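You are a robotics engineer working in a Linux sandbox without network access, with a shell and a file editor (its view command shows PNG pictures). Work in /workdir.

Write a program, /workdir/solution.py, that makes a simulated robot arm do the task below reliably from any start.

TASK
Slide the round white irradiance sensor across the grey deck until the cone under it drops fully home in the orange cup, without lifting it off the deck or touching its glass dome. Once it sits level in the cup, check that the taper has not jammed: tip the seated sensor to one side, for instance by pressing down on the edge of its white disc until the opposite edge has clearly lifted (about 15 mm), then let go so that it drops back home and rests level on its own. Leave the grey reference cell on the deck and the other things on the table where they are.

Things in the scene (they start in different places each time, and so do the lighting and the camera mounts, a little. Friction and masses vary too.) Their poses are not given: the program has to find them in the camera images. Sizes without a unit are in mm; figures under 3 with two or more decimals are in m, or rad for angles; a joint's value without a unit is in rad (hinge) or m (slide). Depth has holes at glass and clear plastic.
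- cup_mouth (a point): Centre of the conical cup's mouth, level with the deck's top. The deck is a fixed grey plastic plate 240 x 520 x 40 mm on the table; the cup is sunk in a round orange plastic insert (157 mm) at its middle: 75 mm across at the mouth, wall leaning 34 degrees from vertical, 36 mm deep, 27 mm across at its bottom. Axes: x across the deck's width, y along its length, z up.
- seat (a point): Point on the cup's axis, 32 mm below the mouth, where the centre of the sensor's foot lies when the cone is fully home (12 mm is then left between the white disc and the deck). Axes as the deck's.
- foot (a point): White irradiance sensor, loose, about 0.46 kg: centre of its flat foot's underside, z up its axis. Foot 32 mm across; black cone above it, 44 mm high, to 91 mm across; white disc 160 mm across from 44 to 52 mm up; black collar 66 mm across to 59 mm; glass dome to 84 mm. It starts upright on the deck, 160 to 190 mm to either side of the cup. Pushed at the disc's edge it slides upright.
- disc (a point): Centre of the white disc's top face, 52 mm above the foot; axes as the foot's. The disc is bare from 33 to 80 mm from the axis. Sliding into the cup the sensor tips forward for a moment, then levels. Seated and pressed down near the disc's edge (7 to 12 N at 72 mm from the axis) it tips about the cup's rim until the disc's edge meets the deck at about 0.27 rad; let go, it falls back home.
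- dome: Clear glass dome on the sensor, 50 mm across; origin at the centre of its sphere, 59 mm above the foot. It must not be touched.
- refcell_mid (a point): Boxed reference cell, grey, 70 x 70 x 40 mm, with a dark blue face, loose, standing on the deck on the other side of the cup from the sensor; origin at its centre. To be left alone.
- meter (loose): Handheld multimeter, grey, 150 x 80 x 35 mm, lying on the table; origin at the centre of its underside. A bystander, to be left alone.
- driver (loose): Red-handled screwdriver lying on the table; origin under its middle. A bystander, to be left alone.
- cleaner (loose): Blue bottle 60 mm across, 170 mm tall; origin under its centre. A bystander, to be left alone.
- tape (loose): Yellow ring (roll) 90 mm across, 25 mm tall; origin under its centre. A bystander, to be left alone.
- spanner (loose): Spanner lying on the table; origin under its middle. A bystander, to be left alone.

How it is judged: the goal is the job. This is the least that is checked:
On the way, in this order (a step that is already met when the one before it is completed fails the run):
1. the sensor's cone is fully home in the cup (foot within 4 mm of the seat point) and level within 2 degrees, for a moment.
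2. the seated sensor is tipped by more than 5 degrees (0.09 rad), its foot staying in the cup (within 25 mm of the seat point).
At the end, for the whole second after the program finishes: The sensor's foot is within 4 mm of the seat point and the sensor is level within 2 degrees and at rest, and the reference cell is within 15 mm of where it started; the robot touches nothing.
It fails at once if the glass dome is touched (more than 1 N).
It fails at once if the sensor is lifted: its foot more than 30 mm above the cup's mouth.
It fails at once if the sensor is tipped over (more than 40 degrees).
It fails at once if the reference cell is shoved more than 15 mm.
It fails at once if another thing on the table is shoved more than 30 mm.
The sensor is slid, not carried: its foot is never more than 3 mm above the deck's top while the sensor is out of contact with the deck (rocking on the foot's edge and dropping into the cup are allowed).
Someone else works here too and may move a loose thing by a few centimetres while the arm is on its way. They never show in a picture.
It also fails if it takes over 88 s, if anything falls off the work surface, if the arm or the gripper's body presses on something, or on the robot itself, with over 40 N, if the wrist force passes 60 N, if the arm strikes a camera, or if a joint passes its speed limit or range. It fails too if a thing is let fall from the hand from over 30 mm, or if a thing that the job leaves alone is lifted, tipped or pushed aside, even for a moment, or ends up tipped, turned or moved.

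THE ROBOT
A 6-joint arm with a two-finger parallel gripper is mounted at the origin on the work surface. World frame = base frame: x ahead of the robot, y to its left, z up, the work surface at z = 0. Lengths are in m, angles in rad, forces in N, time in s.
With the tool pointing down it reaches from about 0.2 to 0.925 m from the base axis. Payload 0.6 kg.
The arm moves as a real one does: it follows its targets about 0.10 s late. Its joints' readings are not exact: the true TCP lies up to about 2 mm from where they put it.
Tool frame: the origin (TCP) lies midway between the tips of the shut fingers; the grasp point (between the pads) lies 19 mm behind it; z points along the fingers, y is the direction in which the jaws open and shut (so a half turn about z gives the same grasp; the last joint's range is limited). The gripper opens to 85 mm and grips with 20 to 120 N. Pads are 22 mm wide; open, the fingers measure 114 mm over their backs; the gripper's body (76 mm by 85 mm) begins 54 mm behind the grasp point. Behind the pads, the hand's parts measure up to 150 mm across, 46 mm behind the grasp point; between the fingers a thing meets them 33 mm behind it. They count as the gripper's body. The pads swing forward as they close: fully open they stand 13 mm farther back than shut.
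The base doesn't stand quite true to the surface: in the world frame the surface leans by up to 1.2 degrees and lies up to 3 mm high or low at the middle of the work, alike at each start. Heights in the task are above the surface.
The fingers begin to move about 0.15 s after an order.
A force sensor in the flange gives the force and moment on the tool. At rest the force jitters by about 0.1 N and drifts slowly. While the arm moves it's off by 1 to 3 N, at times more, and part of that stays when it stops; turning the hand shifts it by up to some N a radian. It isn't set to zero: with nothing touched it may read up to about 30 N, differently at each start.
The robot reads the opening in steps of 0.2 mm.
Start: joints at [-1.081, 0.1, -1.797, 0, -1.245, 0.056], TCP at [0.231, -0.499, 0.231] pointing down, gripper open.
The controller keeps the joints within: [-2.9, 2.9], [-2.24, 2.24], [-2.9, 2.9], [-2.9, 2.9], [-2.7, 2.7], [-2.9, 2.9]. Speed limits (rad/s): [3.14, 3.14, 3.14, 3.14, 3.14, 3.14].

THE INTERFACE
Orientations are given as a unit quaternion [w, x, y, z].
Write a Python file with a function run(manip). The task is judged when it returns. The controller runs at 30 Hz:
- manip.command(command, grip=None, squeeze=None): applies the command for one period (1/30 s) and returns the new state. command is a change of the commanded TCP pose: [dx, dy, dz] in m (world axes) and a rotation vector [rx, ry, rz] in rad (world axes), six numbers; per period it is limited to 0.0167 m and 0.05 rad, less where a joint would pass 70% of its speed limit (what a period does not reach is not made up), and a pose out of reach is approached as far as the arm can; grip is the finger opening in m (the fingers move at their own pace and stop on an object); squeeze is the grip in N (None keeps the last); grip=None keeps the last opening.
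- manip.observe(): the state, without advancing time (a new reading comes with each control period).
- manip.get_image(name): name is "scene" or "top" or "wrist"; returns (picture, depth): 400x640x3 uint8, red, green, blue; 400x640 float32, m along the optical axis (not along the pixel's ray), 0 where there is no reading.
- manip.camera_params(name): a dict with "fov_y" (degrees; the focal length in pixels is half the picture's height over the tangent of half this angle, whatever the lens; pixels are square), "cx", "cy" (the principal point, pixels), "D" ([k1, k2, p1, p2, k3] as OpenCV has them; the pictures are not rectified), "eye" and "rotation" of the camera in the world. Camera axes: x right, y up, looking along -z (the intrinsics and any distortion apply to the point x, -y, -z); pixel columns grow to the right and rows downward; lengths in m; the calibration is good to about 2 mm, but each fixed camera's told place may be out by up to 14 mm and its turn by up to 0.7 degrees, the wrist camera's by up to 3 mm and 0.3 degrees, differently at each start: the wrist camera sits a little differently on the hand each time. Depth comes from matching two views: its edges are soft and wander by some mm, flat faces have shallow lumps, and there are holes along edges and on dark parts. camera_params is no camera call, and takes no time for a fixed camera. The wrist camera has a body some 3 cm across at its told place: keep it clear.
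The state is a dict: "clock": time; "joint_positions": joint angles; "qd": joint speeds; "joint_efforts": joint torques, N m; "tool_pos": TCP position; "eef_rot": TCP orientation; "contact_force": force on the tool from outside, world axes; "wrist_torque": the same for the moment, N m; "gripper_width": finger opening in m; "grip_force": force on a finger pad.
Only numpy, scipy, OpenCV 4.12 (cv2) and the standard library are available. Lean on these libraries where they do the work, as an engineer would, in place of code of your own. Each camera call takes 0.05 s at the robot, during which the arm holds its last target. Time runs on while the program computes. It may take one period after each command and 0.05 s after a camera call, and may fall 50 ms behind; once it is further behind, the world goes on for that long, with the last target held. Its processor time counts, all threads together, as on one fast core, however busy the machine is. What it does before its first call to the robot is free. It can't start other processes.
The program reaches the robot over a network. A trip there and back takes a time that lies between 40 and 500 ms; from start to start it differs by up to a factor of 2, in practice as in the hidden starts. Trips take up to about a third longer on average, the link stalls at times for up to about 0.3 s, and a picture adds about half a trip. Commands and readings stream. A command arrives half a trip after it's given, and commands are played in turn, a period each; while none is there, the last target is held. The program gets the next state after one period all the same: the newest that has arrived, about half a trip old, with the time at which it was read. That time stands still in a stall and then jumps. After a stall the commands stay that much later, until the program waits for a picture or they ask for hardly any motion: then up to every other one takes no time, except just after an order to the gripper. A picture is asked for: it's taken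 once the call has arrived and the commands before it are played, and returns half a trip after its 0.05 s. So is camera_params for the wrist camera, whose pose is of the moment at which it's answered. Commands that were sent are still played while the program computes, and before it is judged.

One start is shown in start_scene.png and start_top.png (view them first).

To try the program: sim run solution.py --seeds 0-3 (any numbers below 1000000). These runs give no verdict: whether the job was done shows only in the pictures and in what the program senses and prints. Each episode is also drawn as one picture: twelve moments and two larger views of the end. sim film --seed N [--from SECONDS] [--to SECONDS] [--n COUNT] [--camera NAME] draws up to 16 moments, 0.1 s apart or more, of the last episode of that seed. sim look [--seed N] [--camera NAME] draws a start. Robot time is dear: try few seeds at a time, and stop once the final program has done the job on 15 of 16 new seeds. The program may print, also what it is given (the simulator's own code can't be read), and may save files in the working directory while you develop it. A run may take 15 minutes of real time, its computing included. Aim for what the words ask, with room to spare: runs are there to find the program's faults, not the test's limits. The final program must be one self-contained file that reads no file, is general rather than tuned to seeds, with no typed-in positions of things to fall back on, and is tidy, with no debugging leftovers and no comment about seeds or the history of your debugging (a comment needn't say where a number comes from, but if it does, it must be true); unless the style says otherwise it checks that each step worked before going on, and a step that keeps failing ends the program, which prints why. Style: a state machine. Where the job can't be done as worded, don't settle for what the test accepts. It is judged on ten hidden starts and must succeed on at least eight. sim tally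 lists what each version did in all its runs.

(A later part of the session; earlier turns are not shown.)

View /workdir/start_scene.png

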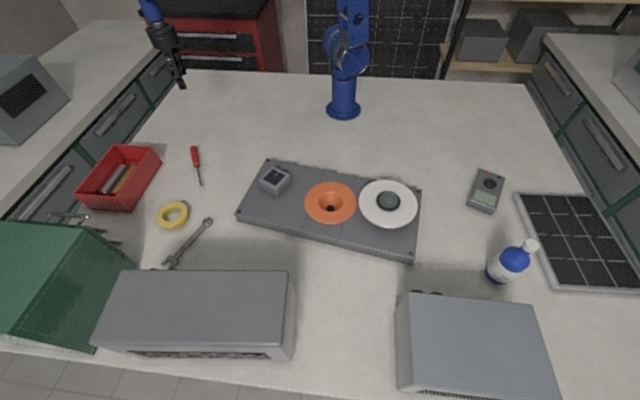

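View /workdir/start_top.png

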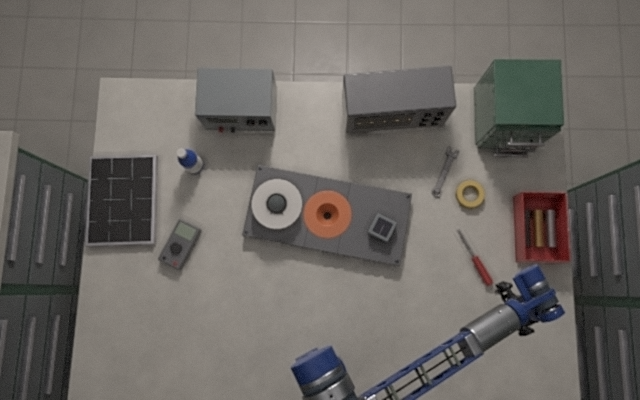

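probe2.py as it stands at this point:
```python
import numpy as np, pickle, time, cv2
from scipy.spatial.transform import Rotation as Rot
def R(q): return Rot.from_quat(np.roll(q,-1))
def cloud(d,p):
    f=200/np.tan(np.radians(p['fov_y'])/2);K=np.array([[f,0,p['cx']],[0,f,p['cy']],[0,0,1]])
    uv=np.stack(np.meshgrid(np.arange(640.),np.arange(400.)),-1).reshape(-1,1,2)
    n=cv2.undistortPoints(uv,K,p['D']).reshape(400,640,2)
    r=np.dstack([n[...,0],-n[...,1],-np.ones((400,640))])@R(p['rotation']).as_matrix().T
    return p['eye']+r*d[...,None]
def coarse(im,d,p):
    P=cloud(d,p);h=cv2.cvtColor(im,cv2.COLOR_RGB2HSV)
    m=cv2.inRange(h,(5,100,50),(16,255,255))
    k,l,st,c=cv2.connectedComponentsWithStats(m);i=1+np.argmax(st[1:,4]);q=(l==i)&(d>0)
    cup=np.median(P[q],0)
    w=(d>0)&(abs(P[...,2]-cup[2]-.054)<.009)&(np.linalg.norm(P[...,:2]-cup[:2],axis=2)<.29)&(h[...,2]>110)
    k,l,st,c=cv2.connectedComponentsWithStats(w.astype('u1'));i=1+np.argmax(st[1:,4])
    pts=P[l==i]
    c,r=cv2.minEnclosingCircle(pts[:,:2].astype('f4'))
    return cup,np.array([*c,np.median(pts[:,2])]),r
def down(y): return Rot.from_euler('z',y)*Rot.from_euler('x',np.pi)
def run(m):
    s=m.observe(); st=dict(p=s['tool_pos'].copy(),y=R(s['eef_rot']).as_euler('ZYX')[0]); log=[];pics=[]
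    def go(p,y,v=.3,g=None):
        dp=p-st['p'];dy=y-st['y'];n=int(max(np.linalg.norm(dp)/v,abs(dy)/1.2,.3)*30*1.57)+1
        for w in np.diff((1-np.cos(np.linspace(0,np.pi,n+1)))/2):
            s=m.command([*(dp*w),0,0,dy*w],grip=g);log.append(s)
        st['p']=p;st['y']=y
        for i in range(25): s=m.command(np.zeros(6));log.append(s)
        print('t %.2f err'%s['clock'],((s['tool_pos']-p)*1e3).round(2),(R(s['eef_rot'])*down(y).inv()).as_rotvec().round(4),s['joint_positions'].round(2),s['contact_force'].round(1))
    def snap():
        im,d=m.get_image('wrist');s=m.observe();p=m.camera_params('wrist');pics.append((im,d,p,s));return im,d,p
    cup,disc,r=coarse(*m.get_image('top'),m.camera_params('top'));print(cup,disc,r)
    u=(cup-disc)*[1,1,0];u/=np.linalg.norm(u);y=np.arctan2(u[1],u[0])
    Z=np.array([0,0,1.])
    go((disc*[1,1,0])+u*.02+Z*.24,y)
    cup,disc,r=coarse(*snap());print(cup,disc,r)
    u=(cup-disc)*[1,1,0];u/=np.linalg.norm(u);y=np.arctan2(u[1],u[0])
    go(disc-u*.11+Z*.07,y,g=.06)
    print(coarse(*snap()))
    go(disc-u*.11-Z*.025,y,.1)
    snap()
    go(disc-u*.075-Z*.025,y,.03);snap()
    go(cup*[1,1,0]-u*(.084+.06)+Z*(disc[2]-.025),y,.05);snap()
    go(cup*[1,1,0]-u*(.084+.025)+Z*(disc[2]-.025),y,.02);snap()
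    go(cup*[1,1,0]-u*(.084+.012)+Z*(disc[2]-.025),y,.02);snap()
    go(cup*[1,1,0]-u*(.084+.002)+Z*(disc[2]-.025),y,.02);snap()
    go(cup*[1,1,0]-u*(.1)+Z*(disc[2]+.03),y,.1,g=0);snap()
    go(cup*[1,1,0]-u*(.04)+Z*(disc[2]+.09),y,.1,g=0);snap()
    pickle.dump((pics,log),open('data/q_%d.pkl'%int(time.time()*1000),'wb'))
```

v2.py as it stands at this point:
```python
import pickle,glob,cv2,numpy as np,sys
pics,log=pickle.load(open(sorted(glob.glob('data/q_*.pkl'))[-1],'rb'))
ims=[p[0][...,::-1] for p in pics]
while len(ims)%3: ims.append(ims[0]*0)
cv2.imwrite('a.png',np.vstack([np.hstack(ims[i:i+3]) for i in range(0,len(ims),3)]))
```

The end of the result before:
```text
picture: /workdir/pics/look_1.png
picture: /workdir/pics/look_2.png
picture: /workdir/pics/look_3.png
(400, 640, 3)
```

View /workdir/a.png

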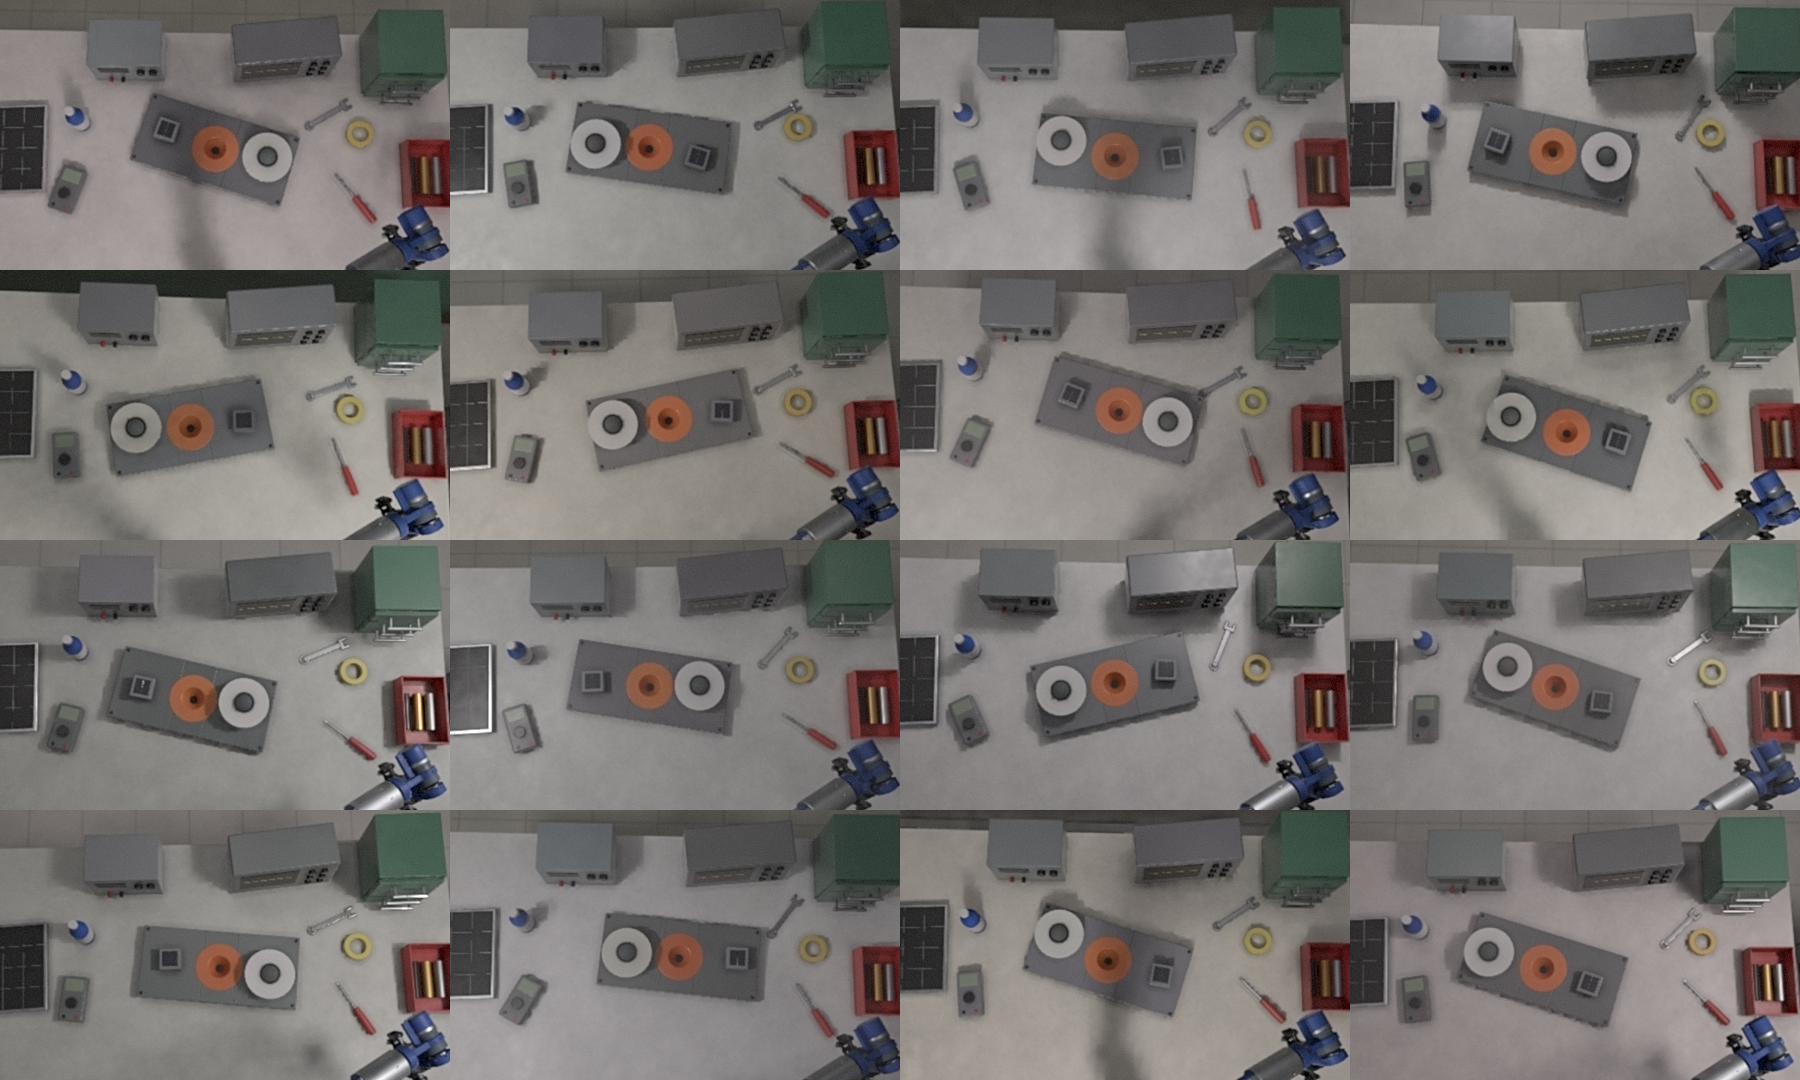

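```bash
cd /workdir; cat > solution.py <<'E'
"""Slide the irradiance sensor into its cup, then check that the taper has not jammed.

The hand points down throughout, with its camera towards the cup. The half-open
fingers form a cradle that pushes the disc's edge; the shut fingers then press the
edge down. Each step is verified in the wrist camera's depth picture.
"""
from dataclasses import dataclass
from enum import Enum, auto

import cv2
import numpy as np
from scipy.optimize import least_squares
from scipy.spatial.transform import Rotation

UP = np.array([0.0, 0.0, 1.0])
RATE = 30.0

# Sizes of the things and of the hand (m).
INSERT_RADIUS = 0.0785
MOUTH_RADIUS = 0.0375
DISC_RADIUS = 0.080
STANDING_HEIGHT = 0.052     # disc's top face over the deck, sensor on the deck
SEATED_HEIGHT = 0.020       # the same, cone fully home
PAD_HALF_WIDTH = 0.011

# Sliding.
CRADLE_OPENING = 0.060
CRADLE_REACH = PAD_HALF_WIDTH + np.sqrt(DISC_RADIUS**2 - (CRADLE_OPENING / 2)**2)
SURVEY_HEIGHT = 0.26        # TCP over the deck
HOVER_HEIGHT = 0.095
PUSH_HEIGHT = 0.027
STANDOFF = 0.025            # gap between fingers and disc while the hand comes down
CHECKPOINT = 0.060          # distance from the cup at which the slide is checked
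STOP_SHORT = 0.010          # the cone centres itself over the last stretch

# Tipping.
PRESS_RADIUS = 0.070        # inner edge of the pads, from the sensor's axis
PRESS_LEVER = PRESS_RADIUS - MOUTH_RADIUS
LIFT_WANTED = 0.015         # of the opposite edge
LIFT_AIM = 0.017
PRESS_STEP = 0.0035
PRESS_MAX_DEPTH = 0.014

# What counts as home.
HOME_TILT = np.radians(1.5)
HOME_HEIGHT_ERROR = 0.0025
HOME_OFFSET = 0.008

# Changes of wrist force that stop a move (N).
TRAVEL_FORCE = 20.0
PUSH_FORCE = 10.0
PRESS_FORCE = 28.0

MAX_SETBACKS = 3            # per state
TIME_LIMIT = 80.0


class Setback(Exception):
    """A step did not work; `retry` is the state that can put it right."""

    def __init__(self, reason, retry=None):
        super().__init__(reason)
        self.retry = retry


# ---------------------------------------------------------------- geometry

def rotation_of(quaternion):
    return Rotation.from_quat(np.roll(quaternion, -1))


def unit(vector):
    return vector / np.linalg.norm(vector)


def flat(vector):
    return vector * [1.0, 1.0, 0.0]


def yaw_of(direction):
    return np.arctan2(direction[1], direction[0])


@dataclass
class Face:
    """A flat face: a point on it (its centre, if round) and its upward normal."""
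    centre: np.ndarray
    normal: np.ndarray

    def height_of(self, points):
        return (points - self.centre) @ self.normal

    def above(self, point, height):
        """The point at `height` over the face, plumb with `point`."""
        return point + UP * (height - self.height_of(point)) / self.normal[2]


def fit_linear(xy, values, tolerance):
    """RANSAC fit of values = a x + b y + c. Returns (a, b, c) and the inliers."""
    if len(values) < 60:
        raise Setback("too little of the thing is in the picture")
    design = np.column_stack([xy, np.ones(len(xy))])
    picks = np.random.default_rng(0).integers(len(values), size=(150, 3))
    models = (np.linalg.pinv(design[picks]) @ values[picks][..., None])[..., 0]
    agree = np.abs(models @ design.T - values) < tolerance
    inliers = agree[agree.sum(axis=1).argmax()]
    for _ in range(3):
        model = np.linalg.lstsq(design[inliers], values[inliers], rcond=None)[0]
        inliers = np.abs(design @ model - values) < tolerance
    return model, inliers


def fit_plane(points):
    points = points[::len(points) // 3000 + 1]
    (a, b, _), inliers = fit_linear(points[:, :2], points[:, 2], 0.002)
    return Face(points[inliers].mean(axis=0), unit(np.array([-a, -b, 1.0])))


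def fit_round_face(rim, plane, radius):
    """The round face of known radius whose rim, with outliers, lies in `plane`."""
    axes = Rotation.align_vectors([plane.normal], [UP])[0].as_matrix()[:, :2]
    xy = (rim - plane.centre) @ axes
    (a, b, c), inliers = fit_linear(2 * xy, (xy**2).sum(axis=1), 2 * radius * 0.002)
    seen_radius = np.sqrt(max(c + a * a + b * b, 0.0))
    if abs(seen_radius - radius) > 0.12 * radius:
        raise Setback(f"saw a circle of radius {seen_radius:.3f} m instead of {radius:.3f} m")
    centre = least_squares(lambda p: np.linalg.norm(xy[inliers] - p, axis=1) - radius, [a, b]).x
    return Face(plane.centre + axes @ centre, plane.normal)


# -------------------------------------------------------------- perception

def largest_blob(mask):
    mask = cv2.morphologyEx(mask.astype(np.uint8), cv2.MORPH_CLOSE, np.ones((3, 3), np.uint8))
    count, labels, stats, _ = cv2.connectedComponentsWithStats(mask)
    if count < 2 or stats[1:, cv2.CC_STAT_AREA].max() < 300:
        raise Setback("the thing looked for is not in the picture")
    return labels == 1 + stats[1:, cv2.CC_STAT_AREA].argmax()


class Shot:
    """One picture, with a ray and a point in the world for each pixel."""

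    def __init__(self, manip, camera):
        picture, depth = manip.get_image(camera)
        params = manip.camera_params(camera)
        rows, cols = depth.shape
        focal = rows / 2 / np.tan(np.radians(params["fov_y"]) / 2)
        matrix = np.array([[focal, 0, params["cx"]], [0, focal, params["cy"]], [0, 0, 1]])
        pixels = np.indices((rows, cols), dtype=float)[::-1].reshape(2, -1).T
        x, y = cv2.undistortPoints(pixels[:, None], matrix, np.asarray(params["D"]))[:, 0].T
        rays = rotation_of(params["rotation"]).apply(np.column_stack([x, -y, -np.ones_like(x)]))
        self.eye = np.asarray(params["eye"])
        self.rays = rays.reshape(rows, cols, 3)
        self.points = self.eye + self.rays * depth[..., None]
        self.valid = depth > 0
        self.hsv = cv2.cvtColor(cv2.GaussianBlur(picture, (3, 3), 0), cv2.COLOR_RGB2HSV)

    def within(self, point, radius):
        return self.valid & (np.linalg.norm(self.points[..., :2] - point[:2], axis=2) < radius)

    def orange(self):
        return largest_blob(cv2.inRange(self.hsv, (5, 85, 35), (17, 255, 255)))

    def outline(self, blob, plane):
        """The blob's outline, where the picture's border does not cut it, cast on `plane`."""
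        contours, _ = cv2.findContours(blob.astype(np.uint8), cv2.RETR_EXTERNAL, cv2.CHAIN_APPROX_NONE)
        col, row = max(contours, key=len)[:, 0].T
        inside = (col > 2) & (row > 2) & (col < blob.shape[1] - 3) & (row < blob.shape[0] - 3)
        rays = self.rays[row[inside], col[inside]]
        return self.eye - rays * (plane.height_of(self.eye) / (rays @ plane.normal))[:, None]


@dataclass
class Sensor:
    """The sensor as seen: its disc's top face, and the deck in the same picture."""
    disc: Face
    deck: Face

    @property
    def height(self):
        return self.deck.height_of(self.disc.centre)

    @property
    def tilt(self):
        return np.arccos(min(self.disc.normal @ self.deck.normal, 1.0))

    @property
    def standing(self):
        return abs(self.height - STANDING_HEIGHT) < 0.005 and self.tilt < np.radians(6)

    @property
    def edge_lift(self):
        """How far the disc's highest edge is over where it lies when seated."""
        return self.height + DISC_RADIUS * np.sin(self.tilt) - SEATED_HEIGHT

    def __str__(self):
        return f"disc {self.height * 1e3:.1f} mm over the deck, tilted {np.degrees(self.tilt):.1f} deg"


def find_roughly(shot):
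    """Centres of the cup and of the standing sensor's disc, from a fixed camera."""
    cup = np.median(shot.points[shot.orange() & shot.valid], axis=0)
    at_disc_height = np.abs(shot.points[..., 2] - cup[2] - STANDING_HEIGHT) < 0.011
    points = shot.points[largest_blob(at_disc_height & shot.within(cup, 0.30)) & shot.valid]
    centre, radius = cv2.minEnclosingCircle(points[:, :2].astype(np.float32))
    if abs(radius - DISC_RADIUS) > 0.02:
        raise Setback("no disc of the sensor's size near the cup")
    return cup, np.array([*centre, cup[2] + STANDING_HEIGHT])


def find_cup(shot):
    """The insert's top face: centred on the cup's mouth and level with the deck."""
    insert = shot.orange()
    plane = fit_plane(shot.points[insert & shot.valid])
    cup = fit_round_face(shot.outline(insert, plane), plane, INSERT_RADIUS)
    deck = find_deck(shot, cup)
    return Face(deck.above(cup.centre, 0.0), deck.normal)


def find_deck(shot, cup):
    return fit_plane(shot.points[shot.within(cup.centre, 0.30) & (np.abs(cup.height_of(shot.points)) < 0.006)])


def find_sensor(shot, cup, expected):
    """The sensor, upright or tipped, within some centimetres of `expected`."""
    deck = find_deck(shot, cup)
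    height = deck.height_of(shot.points)
    raised = shot.within(expected, DISC_RADIUS + 0.06) & (height > 0.006) & (height < 0.10)
    if raised.sum() < 1000:
        raise Setback("the sensor is not where it was expected")
    brightness = shot.hsv[..., 2]
    white = raised & (brightness > 0.6 * np.percentile(brightness[raised], 85))
    plane = fit_plane(shot.points[white])
    disc = largest_blob(white & (np.abs(plane.height_of(shot.points)) < 0.004))
    return Sensor(fit_round_face(shot.outline(disc, plane), plane, DISC_RADIUS), deck)


# ------------------------------------------------------------------ motion

class Arm:
    """Straight, force-guarded moves of the downward-pointing hand."""

    TURN_RATE = 1.3
    ACCELERATION = 0.8
    TURN_ACCELERATION = 3.0

    def __init__(self, manip):
        self.manip = manip
        self.state = manip.observe()
        self.grip = None
        self.position = np.array(self.state["tool_pos"])     # as commanded
        self.yaw = yaw_of(rotation_of(self.state["eef_rot"]).as_matrix()[:, 0])
        self.force_zero = np.array(self.state["contact_force"])

    @property
    def heading(self):
        return np.array([np.cos(self.yaw), np.sin(self.yaw), 0.0])

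    @property
    def force(self):
        return np.linalg.norm(self.state["contact_force"] - self.force_zero)

    def tare(self):
        self.force_zero = np.array(self.state["contact_force"])

    def step(self, shift=(0.0, 0.0, 0.0), turn=0.0):
        self.state = self.manip.command(np.array([*shift, 0.0, 0.0, turn]), grip=self.grip)
        self.position = self.position + shift
        self.yaw += turn

    def move(self, target, speed, heading=None, force_limit=TRAVEL_FORCE):
        """Send a trapezoidal move. On too much force, back up along it and give up."""
        shift = target - self.position
        turn = 0.0 if heading is None else yaw_of(heading) - self.yaw
        length = np.linalg.norm(shift)
        cruise = max(length / speed, abs(turn) / self.TURN_RATE, 0.1)
        ramp = max(length / self.ACCELERATION / cruise, abs(turn) / self.TURN_ACCELERATION / cruise, 0.15)
        shares = np.convolve(np.ones(int(cruise * RATE) + 1), np.ones(int(ramp * RATE) + 1))
        shares /= shares.sum()
        for done, share in enumerate(shares):
            self.step(shift * share, turn * share)
            if force_limit is not None and self.force > force_limit:
                force = self.force
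                for back in shares[done::-1][:int(RATE)]:
                    self.step(-shift * back, -turn * back)
                raise Setback(f"the hand met {force:.0f} N on its way")

    def settle(self):
        """Wait until the readings, which lag the commands, show the arm at rest on its target."""
        still = 0
        for _ in range(int(3 * RATE)):
            self.step()
            yaw = yaw_of(rotation_of(self.state["eef_rot"]).as_matrix()[:, 0])
            arrived = (np.linalg.norm(self.state["tool_pos"] - self.position) < 0.0015
                       and abs(yaw - self.yaw) < 0.01 and np.abs(self.state["qd"]).max() < 0.015)
            still = still + 1 if arrived else 0
            if still >= 3:
                return
        self.position, self.yaw = np.array(self.state["tool_pos"]), yaw
        raise Setback("the arm did not reach its target")


# ----------------------------------------------------------- state machine

class State(Enum):
    LOCATE = auto()     # find cup and sensor with a fixed camera
    SURVEY = auto()     # measure them with the wrist camera
    HOVER = auto()      # line up behind the sensor, above its dome
    LOWER = auto()      # bring the fingers down behind the disc
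    SLIDE = auto()      # push the sensor up to the cup
    SEAT = auto()       # push it over the rim, until it drops
    INSPECT = auto()    # confirm that it is home and level
    TIP = auto()        # press the disc's edge until the opposite edge has lifted
    RELEASE = auto()    # let go
    DONE = auto()
    FAILED = auto()


class Job:
    """Each state's method does its step, checks it and returns the next state."""

    def __init__(self, manip):
        self.manip = manip
        self.arm = Arm(manip)
        self.setbacks = dict.fromkeys(State, 0)
        self.rough_cup = None
        self.cup = None
        self.disc_centre = None
        self.tipped = False

    def run(self):
        state = State.LOCATE
        while state not in (State.DONE, State.FAILED):
            if self.arm.state["clock"] > TIME_LIMIT and state not in (State.RELEASE, State.INSPECT):
                self.report(f"FAILED: out of time before {state.name}")
                break
            try:
                state = getattr(self, state.name.lower())()
            except Setback as setback:
                state = self.recover(state, setback)
        if state is not State.DONE:
            self.rise()

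    def recover(self, state, setback):
        self.setbacks[state] += 1
        if self.setbacks[state] >= MAX_SETBACKS:
            self.report(f"FAILED: {state.name} keeps failing: {setback}")
            return State.FAILED
        self.report(f"{state.name}: {setback}")
        if setback.retry is not None:
            return setback.retry
        if state in (State.LOCATE, State.SURVEY):
            return State.LOCATE if self.cup is None else State.SURVEY
        if state in (State.HOVER, State.LOWER, State.SLIDE):
            return State.SURVEY
        return State.INSPECT

    # Helpers.

    def report(self, text):
        print(f"[{self.arm.state['clock']:5.1f} s] {text}")

    def look(self):
        self.arm.settle()
        return self.measure(Shot(self.manip, "wrist"))

    def measure(self, shot):
        sensor = find_sensor(shot, self.cup, self.disc_centre)
        self.disc_centre = sensor.disc.centre
        return sensor

    def look_at_standing_sensor(self):
        sensor = self.look()
        if not sensor.standing:
            raise Setback(f"the sensor is not standing on the deck: {sensor}", State.INSPECT)
        return sensor

    def to_cup(self):
        return flat(self.cup.centre - self.disc_centre)

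    def offset_from_cradle(self):
        """How far the disc is ahead of, and to the side of, its place between the fingers."""
        heading = self.arm.heading
        offset = self.disc_centre - self.arm.position - heading * CRADLE_REACH
        return offset @ heading, offset @ np.cross(UP, heading)

    def push_pose(self, gap, direction):
        """The TCP that leaves the cradled disc `gap` short of the cup."""
        return self.cup.above(self.cup.centre - direction * (CRADLE_REACH + gap), PUSH_HEIGHT)

    def rise(self):
        """If the hand is low, take it up and a little back, over the dome's height."""
        if self.cup is None or self.cup.height_of(self.arm.position) > HOVER_HEIGHT - 0.001:
            return
        self.arm.move(self.arm.position + 0.004 * UP - 0.008 * self.arm.heading, 0.08, force_limit=None)
        self.arm.move(self.cup.above(self.arm.position, HOVER_HEIGHT), 0.2, force_limit=None)

    # States.

    def locate(self):
        camera = ("top", "scene")[self.setbacks[State.LOCATE] % 2]
        self.rough_cup, self.disc_centre = find_roughly(Shot(self.manip, camera))
        return State.SURVEY

    def survey(self):
        self.rise()
        to_cup = flat(self.rough_cup - self.disc_centre)
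        viewpoint = self.rough_cup - 0.6 * to_cup + SURVEY_HEIGHT * UP
        self.arm.grip = CRADLE_OPENING
        self.arm.move(viewpoint, 0.3, heading=to_cup if self.cup is None else None)
        self.arm.settle()
        shot = Shot(self.manip, "wrist")
        if self.cup is None:
            self.cup = find_cup(shot)
            self.disc_centre = self.disc_centre + self.cup.centre - self.rough_cup
            self.rough_cup = self.cup.centre
        sensor = self.measure(shot)
        self.report(f"sensor {np.linalg.norm(self.to_cup()) * 1e3:.0f} mm from the cup, {sensor}")
        return State.HOVER if sensor.standing else State.INSPECT

    def hover(self):
        self.rise()
        direction = unit(self.to_cup())
        behind = self.disc_centre - direction * (CRADLE_REACH + STANDOFF)
        self.arm.grip = CRADLE_OPENING
        self.arm.move(self.cup.above(behind, HOVER_HEIGHT), 0.25, heading=direction)
        self.look_at_standing_sensor()
        ahead, aside = self.offset_from_cradle()
        if np.hypot(ahead - STANDOFF, aside) > 0.008:
            raise Setback("the sensor has moved; lining up again", State.HOVER)
        return State.LOWER

    def lower(self):
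        self.arm.tare()
        self.arm.move(self.cup.above(self.arm.position, PUSH_HEIGHT), 0.12, force_limit=PUSH_FORCE)
        self.look_at_standing_sensor()
        ahead, aside = self.offset_from_cradle()
        if abs(aside) > 0.012 or ahead > STANDOFF + 0.02:
            raise Setback("the sensor is no longer in front of the fingers", State.HOVER)
        return State.SLIDE

    def slide(self):
        direction = unit(self.to_cup())
        distance = np.linalg.norm(self.to_cup())
        self.arm.tare()
        self.arm.move(self.push_pose(distance - 0.004, direction), 0.03, direction, PUSH_FORCE)
        self.arm.move(self.push_pose(min(CHECKPOINT, distance - 0.004), direction), 0.045, force_limit=PUSH_FORCE)
        sensor = self.look_at_standing_sensor()
        ahead, aside = self.offset_from_cradle()
        if np.hypot(ahead, aside) > 0.012:
            raise Setback("the sensor has slipped out of the fingers' cradle", State.HOVER)
        self.report(f"slid to {np.linalg.norm(self.to_cup()) * 1e3:.0f} mm from the cup, {sensor}")
        return State.SEAT

    def seat(self):
        direction = unit(self.to_cup())
        travel = np.linalg.norm(self.to_cup()) - STOP_SHORT
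        target = self.cup.above(self.arm.position + direction * travel, PUSH_HEIGHT)
        self.arm.move(target, 0.03, force_limit=PUSH_FORCE)
        self.disc_centre = self.cup.centre
        return State.INSPECT

    def inspect(self):
        self.rise()
        self.arm.grip = 0.0
        viewpoint = self.cup.above(self.disc_centre - 0.055 * self.arm.heading, HOVER_HEIGHT + 0.04)
        self.arm.move(viewpoint, 0.15)
        sensor = self.look()
        if sensor.standing:
            raise Setback("the sensor is still standing on the deck", State.HOVER)
        if (sensor.tilt > HOME_TILT or abs(sensor.height - SEATED_HEIGHT) > HOME_HEIGHT_ERROR
                or np.linalg.norm(self.to_cup()) > HOME_OFFSET):
            raise Setback(f"the sensor is not home: {sensor}")
        if self.tipped:
            self.report(f"DONE: it dropped back home on its own, {sensor}")
            return State.DONE
        self.report(f"seated, {sensor}")
        return State.TIP

    def tip(self):
        outward = -self.arm.heading
        touch = self.cup.above(self.disc_centre + outward * (PRESS_RADIUS + PAD_HALF_WIDTH), SEATED_HEIGHT)
        # The pressed point swings about the cup's rim: the fingers follow it outward as it sinks.
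        path = outward * SEATED_HEIGHT / PRESS_LEVER - UP
        self.arm.move(self.cup.above(touch, HOVER_HEIGHT), 0.2)
        self.arm.move(touch + 0.010 * UP, 0.12)
        self.arm.settle()
        if self.arm.state["gripper_width"] > 0.004:
            raise Setback("the fingers have not shut")
        self.arm.tare()
        self.arm.move(touch - 0.003 * path, 0.03, force_limit=PRESS_FORCE)
        depth = PRESS_STEP
        while depth <= PRESS_MAX_DEPTH:
            self.arm.move(touch + depth * path, 0.012, force_limit=PRESS_FORCE)
            sensor = self.look()
            self.report(f"pressing with {self.arm.force:.0f} N: opposite edge lifted "
                        f"{sensor.edge_lift * 1e3:.1f} mm, {sensor}")
            if sensor.edge_lift >= LIFT_WANTED:
                self.tipped = True
                return State.RELEASE
            if self.arm.force > PRESS_FORCE:
                break
            missing = (LIFT_AIM - sensor.edge_lift) * PRESS_LEVER / (DISC_RADIUS + MOUTH_RADIUS)
            depth += min(missing, PRESS_STEP)
        raise Setback("the sensor does not tip; its taper may have jammed")

    def release(self):
        self.arm.move(self.cup.above(self.arm.position, HOVER_HEIGHT), 0.2, force_limit=None)
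        return State.INSPECT


def run(manip):
    Job(manip).run()
E
cat > harness.txt <<'E'

import pickle as _pk, time as _t
class _W:
    def __init__(s,m): s.m=m;s.pics=[];s.log=[]
    def observe(s): return s.m.observe()
    def command(s,*a,**k):
        r=s.m.command(*a,**k);s.log.append(r);return r
    def get_image(s,n):
        s.last=s.m.get_image(n);return s.last
    def camera_params(s,n):
        p=s.m.camera_params(n);s.pics.append((*s.last,p,s.m.observe()));return p
_m=Job.measure
def _meas(self,shot):
    s=_m(self,shot);print('      meas t=%.1f'%self.arm.state['clock'],(s.disc.centre*1e3).round(1),s,'tocup',(self.to_cup()*1e3).round(1)[:2],'cradle',(np.array(self.offset_from_cradle())*1e3).round(1),'F',(self.arm.state['contact_force']-self.arm.force_zero).round(1),'j6 %.2f'%self.arm.state['joint_positions'][5]);return s
Job.measure=_meas
def run(manip):
    w=_W(manip)
    try: Job(w).run()
    finally: _pk.dump((w.pics,w.log),open('data/q_%d.pkl'%int(_t.time()*1000),'wb'))
E
cat > t3.py <<'E'
import pickle,glob,numpy as np,time
from solution import *
class M:
    def __init__(s,p): s.p=p
    def get_image(s,n): return s.p[0],s.p[1]
    def camera_params(s,n): return s.p[2]
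for f in sorted(glob.glob('data/p_*')):
    o=pickle.load(open(f,'rb'))
    for n in('top','scene'):
        c,d=find_roughly(Shot(M(o[n]),n));print(n,c.round(3),(d-c).round(3))
pics,log=pickle.load(open(sorted(glob.glob('data/q_*.pkl'))[0],'rb'))
cup=find_cup(Shot(M(pics[0]),''));print(cup);e=np.array([.48,-.19,.09])
for p in pics:
    t=time.process_time();s=find_sensor(Shot(M(p),''),cup,e);e=s.disc.centre
    print(e.round(4),s,rotation_of(p[3]['eef_rot']).inv().apply(e-p[3]['tool_pos']).round(4),'%.2f'%(time.process_time()-t))
E
python3 t3.py
```

```text
top [0.522 0.079 0.026] [ 0.057 -0.174  0.052]
scene [0.53  0.052 0.031] [ 0.06  -0.175  0.052]
top [ 0.53  -0.021  0.057] [-0.056 -0.156  0.052]
scene [ 0.505 -0.015  0.03 ] [-0.053 -0.16   0.052]
top [ 0.548 -0.027  0.031] [-0.052 -0.16   0.052]
scene [ 0.528 -0.03   0.051] [-0.053 -0.154  0.052]
top [ 0.506 -0.045  0.046] [ 0.022 -0.178  0.052]
scene [ 0.501 -0.031  0.034] [ 0.019 -0.178  0.052]
Face(centre=array([ 0.53340785, -0.03165054,  0.0390574 ]), normal=array([0.00519313, 0.00981263, 0.99993837]))
[ 0.4837 -0.1843  0.0929] disc 52.0 mm over the deck, tilted 0.0 deg [-0.0226 -0.0115  0.1471] 0.24
[ 0.4828 -0.1812  0.0923] disc 52.1 mm over the deck, tilted 0.0 deg [ 0.1159 -0.0018  0.0705] 0.22
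[ 0.4833 -0.1812  0.0926] disc 52.1 mm over the deck, tilted 0.1 deg [ 0.1162 -0.0014 -0.0248] 0.23
[ 0.4851 -0.1799  0.0928] disc 52.1 mm over the deck, tilted 0.0 deg [ 0.083  -0.0001 -0.025 ] 0.24
[ 0.5102 -0.0993  0.0924] disc 52.1 mm over the deck, tilted 0.2 deg [ 0.0829  0.0002 -0.0246] 0.24
[ 0.5206 -0.0659  0.0922] disc 52.2 mm over the deck, tilted 0.5 deg [ 0.0829  0.0002 -0.0244] 0.24
[ 0.5355 -0.029   0.06  ] disc 20.3 mm over the deck, tilted 0.0 deg [0.1093 0.0037 0.0077] 0.24
[ 0.5356 -0.0291  0.06  ] disc 20.3 mm over the deck, tilted 0.1 deg [0.0995 0.0037 0.0077] 0.23
[ 0.5352 -0.0289  0.0597] disc 20.3 mm over the deck, tilted 0.1 deg [0.1136 0.0032 0.0631] 0.22
[ 0.5351 -0.0313  0.0598] disc 20.2 mm over the deck, tilted 0.2 deg [0.0511 0.0039 0.1229] 0.24
```

```bash
cd /workdir; cat solution.py harness.txt > dev.py; sim run dev.py --seeds 17-18
```

```text
seed 17: ran (30.17 s, 0.12 s of it while the program computed)
  peaks (forces smoothed over 0.04 s; joint_speed as a share of its limit): {'wrist_N': 5.59, 'joint_speed': 0.26}
  printed:
          meas t=3.4 [552.7 126.8  93.2] disc 51.6 mm over the deck, tilted 0.2 deg tocup [  -0.3 -169.8] cradle [-135.7   19. ] F [ 1.5 -0.8  0.5] j6 1.77
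    [  3.4 s] sensor 170 mm from the cup, disc 51.6 mm over the deck, tilted 0.2 deg
          meas t=5.9 [554.2 126.   93.8] disc 51.6 mm over the deck, tilted 0.0 deg tocup [  -1.9 -169.1] cradle [25.7  1.5] F [1.1 0.7 0.4] j6 2.03
          meas t=8.0 [554.6 127.   93.9] disc 51.8 mm over the deck, tilted 0.1 deg tocup [  -2.3 -170.1] cradle [24.7  1.9] F [-0.1  0.1  0.6] j6 2.03
          meas t=12.8 [554.3  15.   94.3] disc 51.8 mm over the deck, tilted 0.3 deg tocup [ -1.9 -58. ] cradle [2.  1.1] F [-0.4  1.1 -0.5] j6 1.82
    [ 12.8 s] slid to 58 mm from the cup, disc 51.8 mm over the deck, tilted 0.3 deg
          meas t=17.3 [551.7 -42.2  62.4] disc 19.6 mm over the deck, tilted 0.1 deg tocup [ 0.7 -0.9] cradle [-31.   -0.7] F [-0.1 -0.8 -1.1] j6 1.66
    [ 17.3 s] seated, disc 19.6 mm over the deck, tilted 0.1 deg
          meas t=21.3 [552.5 -42.9  62.3] disc 19.7 mm over the deck, tilted 0.4 deg tocup [-0.1 -0.2] cradle [-1.3  0.8] F [-0.3 -2.2  3.1] j6 1.71
    [ 21.3 s] pressing with 4 N: opposite edge lifted 0.3 mm, disc 19.7 mm over the deck, tilted 0.4 deg
          meas t=22.9 [552.4 -41.4  64.6] disc 22.0 mm over the deck, tilted 4.7 deg tocup [-0.  -1.6] cradle [-0.6  0.7] F [-1.  -3.7  4.5] j6 1.72
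    [ 22.9 s] pressing with 6 N: opposite edge lifted 8.6 mm, disc 22.0 mm over the deck, tilted 4.7 deg
          meas t=24.4 [552.5 -40.7  66.1] disc 23.5 mm over the deck, tilted 7.6 deg tocup [-0.1 -2.4] cradle [0.1 0.8] F [-0.5 -3.9  4.8] j6 1.72
    [ 24.4 s] pressing with 6 N: opposite edge lifted 14.1 mm, disc 23.5 mm over the deck, tilted 7.6 deg
          meas t=25.5 [552.4 -40.4  66.4] disc 23.8 mm over the deck, tilted 8.2 deg tocup [-0.1 -2.6] cradle [0.3 0.7] F [-0.7 -4.   4.9] j6 1.72
    [ 25.5 s] pressing with 6 N: opposite edge lifted 15.2 mm, disc 23.8 mm over the deck, tilted 8.2 deg
          meas t=27.9 [551.7 -41.9  62.1] disc 19.5 mm over the deck, tilted 0.1 deg tocup [ 0.7 -1.2] cradle [-28.7  -0.7] F [ 0.5 -0.2  0.3] j6 1.67
    [ 27.9 s] DONE: it dropped back home on its own, disc 19.5 mm over the deck, tilted 0.1 deg
seed 18: ran (31.02 s, 0.12 s of it while the program computed)
  peaks (forces smoothed over 0.04 s; joint_speed as a share of its limit): {'wrist_N': 5.13, 'joint_speed': 0.31}
  printed:
          meas t=3.9 [597.3 187.9  90.7] disc 52.1 mm over the deck, tilted 0.0 deg tocup [ -70.9 -160.9] cradle [-147.    -1.6] F [1.3 0.9 0.5] j6 2.26
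    [  3.9 s] sensor 176 mm from the cup, disc 52.1 mm over the deck, tilted 0.0 deg
          meas t=6.4 [598.2 185.8  92.3] disc 52.0 mm over the deck, tilted 0.1 deg tocup [ -71.7 -158.8] cradle [26.5  1.6] F [2.1 0.9 0.2] j6 2.45
          meas t=8.4 [598.4 186.9  93. ] disc 51.9 mm over the deck, tilted 0.0 deg tocup [ -71.9 -159.9] cradle [25.4  1.4] F [0.4 0.1 0.6] j6 2.45
          meas t=13.5 [552.   83.9  93.2] disc 52.2 mm over the deck, tilted 0.3 deg tocup [-25.5 -56.9] cradle [-2.3 -0.1] F [-0.5  1.8 -0.5] j6 2.31
    [ 13.5 s] slid to 62 mm from the cup, disc 52.2 mm over the deck, tilted 0.3 deg
          meas t=18.1 [525.9  27.7  60.7] disc 19.9 mm over the deck, tilted 0.1 deg tocup [ 0.6 -0.7] cradle [-30.5  -0.8] F [-0.6  0.  -0.6] j6 2.19
    [ 18.1 s] seated, disc 19.9 mm over the deck, tilted 0.1 deg
          meas t=22.3 [526.   28.1  63. ] disc 21.7 mm over the deck, tilted 3.7 deg tocup [ 0.5 -1.1] cradle [-2.4 -0.1] F [-0.5 -3.8  3.3] j6 2.23
    [ 22.3 s] pressing with 5 N: opposite edge lifted 6.9 mm, disc 21.7 mm over the deck, tilted 3.7 deg
          meas t=23.9 [526.6  28.9  64.8] disc 23.4 mm over the deck, tilted 7.1 deg tocup [-0.1 -1.9] cradle [-1.7  0.1] F [-0.  -3.2  4.2] j6 2.23
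    [ 23.9 s] pressing with 5 N: opposite edge lifted 13.3 mm, disc 23.4 mm over the deck, tilted 7.1 deg
          meas t=25.0 [526.7  29.2  64.8] disc 23.6 mm over the deck, tilted 7.6 deg tocup [-0.2 -2.2] cradle [-1.3  0.1] F [ 0.1 -2.5  3.3] j6 2.23
    [ 25.0 s] pressing with 4 N: opposite edge lifted 14.3 mm, disc 23.6 mm over the deck, tilted 7.6 deg
          meas t=26.2 [526.8  29.2  65.4] disc 24.0 mm over the deck, tilted 8.5 deg tocup [-0.3 -2.2] cradle [-1.   0.2] F [-0.1 -2.8  4.5] j6 2.23
    [ 26.2 s] pressing with 5 N: opposite edge lifted 15.8 mm, disc 24.0 mm over the deck, tilted 8.5 deg
          meas t=28.7 [525.8  27.6  60.6] disc 19.9 mm over the deck, tilted 0.1 deg tocup [ 0.7 -0.6] cradle [-28.3  -0.2] F [ 0.2 -0.6 -0.3] j6 2.19
    [ 28.7 s] DONE: it dropped back home on its own, disc 19.9 mm over the deck, tilted 0.1 deg
seed 17 drawn, picture: /workdir/pics/film_7_17.png
seed 18 drawn, picture: /workdir/pics/film_7_18.png
2 run
```

View /workdir/pics/film_7_18.png

```bash
cd /workdir; python3 v2.py; python3 - <<'E'
import pickle,glob,numpy as np
pics,log=pickle.load(open(sorted(glob.glob('data/q_*.pkl'))[-1],'rb'))
for s in log[::3]:
    if 19.5<s['clock']<28: print('%.2f'%s['clock'],(s['tool_pos']*1e3).round(1),s['contact_force'].round(1),s['gripper_width'])
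E
```

View /workdir/a.png

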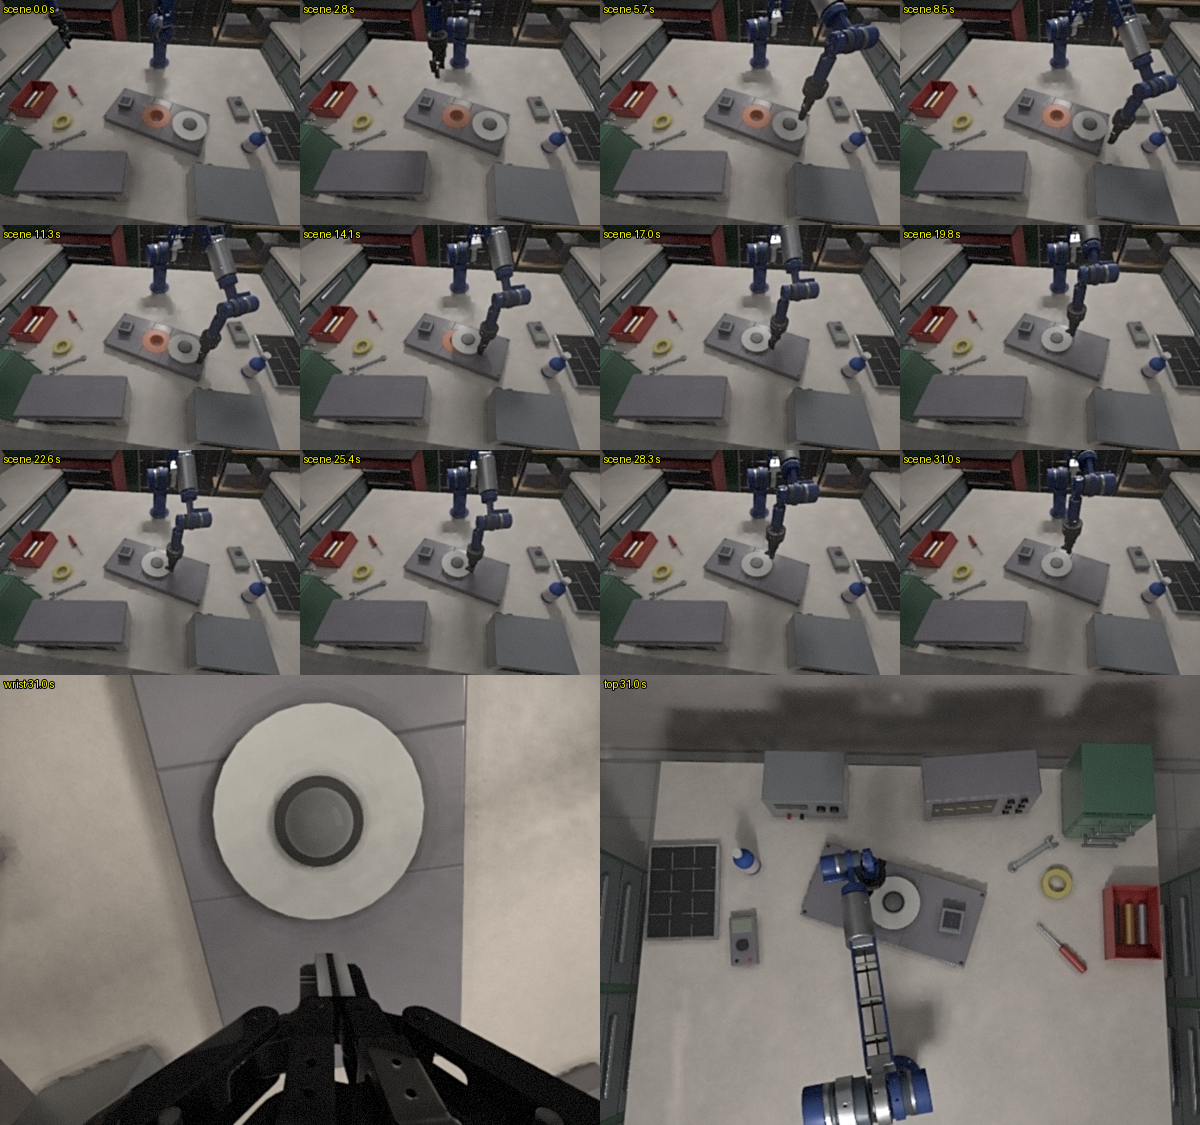

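```text
19.53 [552.5  38.9  77.8] [14.9  1.4 -4.9] 0.0
19.64 [552.   38.7  72.3] [15.   1.9 -4.5] 0.0
19.73 [552.3  38.8  72.1] [15.   2.  -4.6] 0.0
19.82 [552.4  38.8  72.1] [14.9  2.  -4.4] 0.0
19.93 [552.4  38.8  72.2] [14.5  2.  -4.6] 0.0
20.02 [552.5  38.8  72.3] [14.6  1.6 -5.2] 0.0
20.13 [552.5  38.8  72.4] [14.   1.9 -4.5] 0.0
20.23 [553.1  38.6  72.4] [14.3  2.2 -4.7] 0.0
20.34 [553.8  38.1  70.7] [15.1  2.2 -4.6] 0.0
20.43 [553.4  37.4  68. ] [15.2  1.9 -4.7] 0.0
20.53 [552.8  37.   66. ] [15.4  1.5 -4.5] 0.0
20.63 [552.9  37.   65.5] [14.8  2.2 -4.2] 0.0
20.73 [553.   37.1  64.8] [14.9  2.7 -4.7] 0.0
20.82 [552.9  37.6  63.8] [14.8  2.7 -4. ] 0.0
20.91 [552.9  38.2  62.9] [15.   1.9 -3.9] 0.0
21.03 [552.8  39.2  61.6] [15.3  2.  -4.3] 0.0
21.13 [552.8  39.9  60.6] [15.4  1.1 -4.1] 0.0
21.23 [552.8  40.5  59.8] [15.1  1.3 -4.1] 0.0
21.33 [552.8  40.7  59.5] [14.8  0.1 -1.4] 0.0
22.19 [552.9  40.7  59.3] [13.9 -0.7 -0.6] 0.0
22.27 [552.9  40.7  59.3] [14.2 -0.7 -0.8] 0.0
22.38 [552.9  40.8  59.2] [13.8 -1.3 -0.4] 0.0
22.49 [552.9  40.8  59.1] [14.2 -1.  -0.5] 0.0
22.60 [553.   41.1  58.6] [14.5 -1.8  0.1] 0.0
22.69 [553.1  41.6  57.8] [14.4 -1.9 -0.3] 0.0
22.80 [553.1  42.3  56.7] [14.5 -1.7  0.2] -0.0
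23.65 [552.9  43.2  55.7] [15.4 -1.6 -0.4] -0.0
23.75 [552.9  43.2  55.7] [15.2 -2.1 -0.2] -0.0
23.85 [552.9  43.2  55.7] [15.2 -2.3 -0.3] -0.0
23.95 [552.9  43.2  55.7] [15.1 -1.9 -0.4] -0.0
24.05 [552.9  43.2  55.6] [15.3 -2.2  0.4] -0.0
24.15 [552.7  43.7  54.8] [15.1 -1.6 -0.1] -0.0
24.23 [552.6  44.1  54. ] [14.7 -2.   0.5] -0.0
24.36 [552.6  44.6  53.3] [14.6 -1.6  0.4] -0.0
25.22 [552.6  44.6  53.2] [14.5 -1.4  0.2] -0.0
25.32 [552.6  44.6  53.2] [14.5 -1.6  0.2] -0.0
25.41 [552.6  44.6  53.2] [14.6 -1.4  0.1] -0.0
26.26 [552.9  45.1  52.6] [14.3 -1.7 -0.3] -0.0
26.34 [552.9  45.1  52.6] [14.7 -1.9 -0.4] -0.0
26.46 [552.9  45.1  52.6] [14.8 -1.6 -0.3] -0.0
26.57 [552.9  45.1  52.6] [14.7 -1.6 -0.5] -0.0
26.67 [551.7  45.3  54.4] [15.3  1.4 -4.5] 0.0
26.77 [550.7  45.5  64.2] [14.6  3.4 -5.7] 0.0
26.86 [551.5  45.7  80.3] [14.6  2.9 -3.4] 0.0
26.97 [552.3  45.8  99.9] [14.8  2.4 -4.9] 0.0
27.03 [552.4  45.8 112.6] [15.5  1.9 -4.3] 0.0
27.15 [553.2  45.9 130.4] [15.3  1.5 -4.3] 0.0
27.26 [553.2  45.9 137.5] [14.6  1.4 -4.3] 0.0
27.36 [552.3  44.1 139.7] [15.3  2.6 -5.6] 0.0
27.47 [551.8  37.4 147.5] [15.6  2.4 -5.9] 0.0
27.56 [552.6  29.6 158.2] [14.6  2.3 -3.5] 0.0
27.66 [553.3  21.1 169.7] [15.5  2.  -3.5] 0.0
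27.75 [553.7  15.9 176.6] [15.1  1.6 -4. ] 0.0
27.87 [553.5  14.1 178.5] [14.7  1.8 -4.7] 0.0
```

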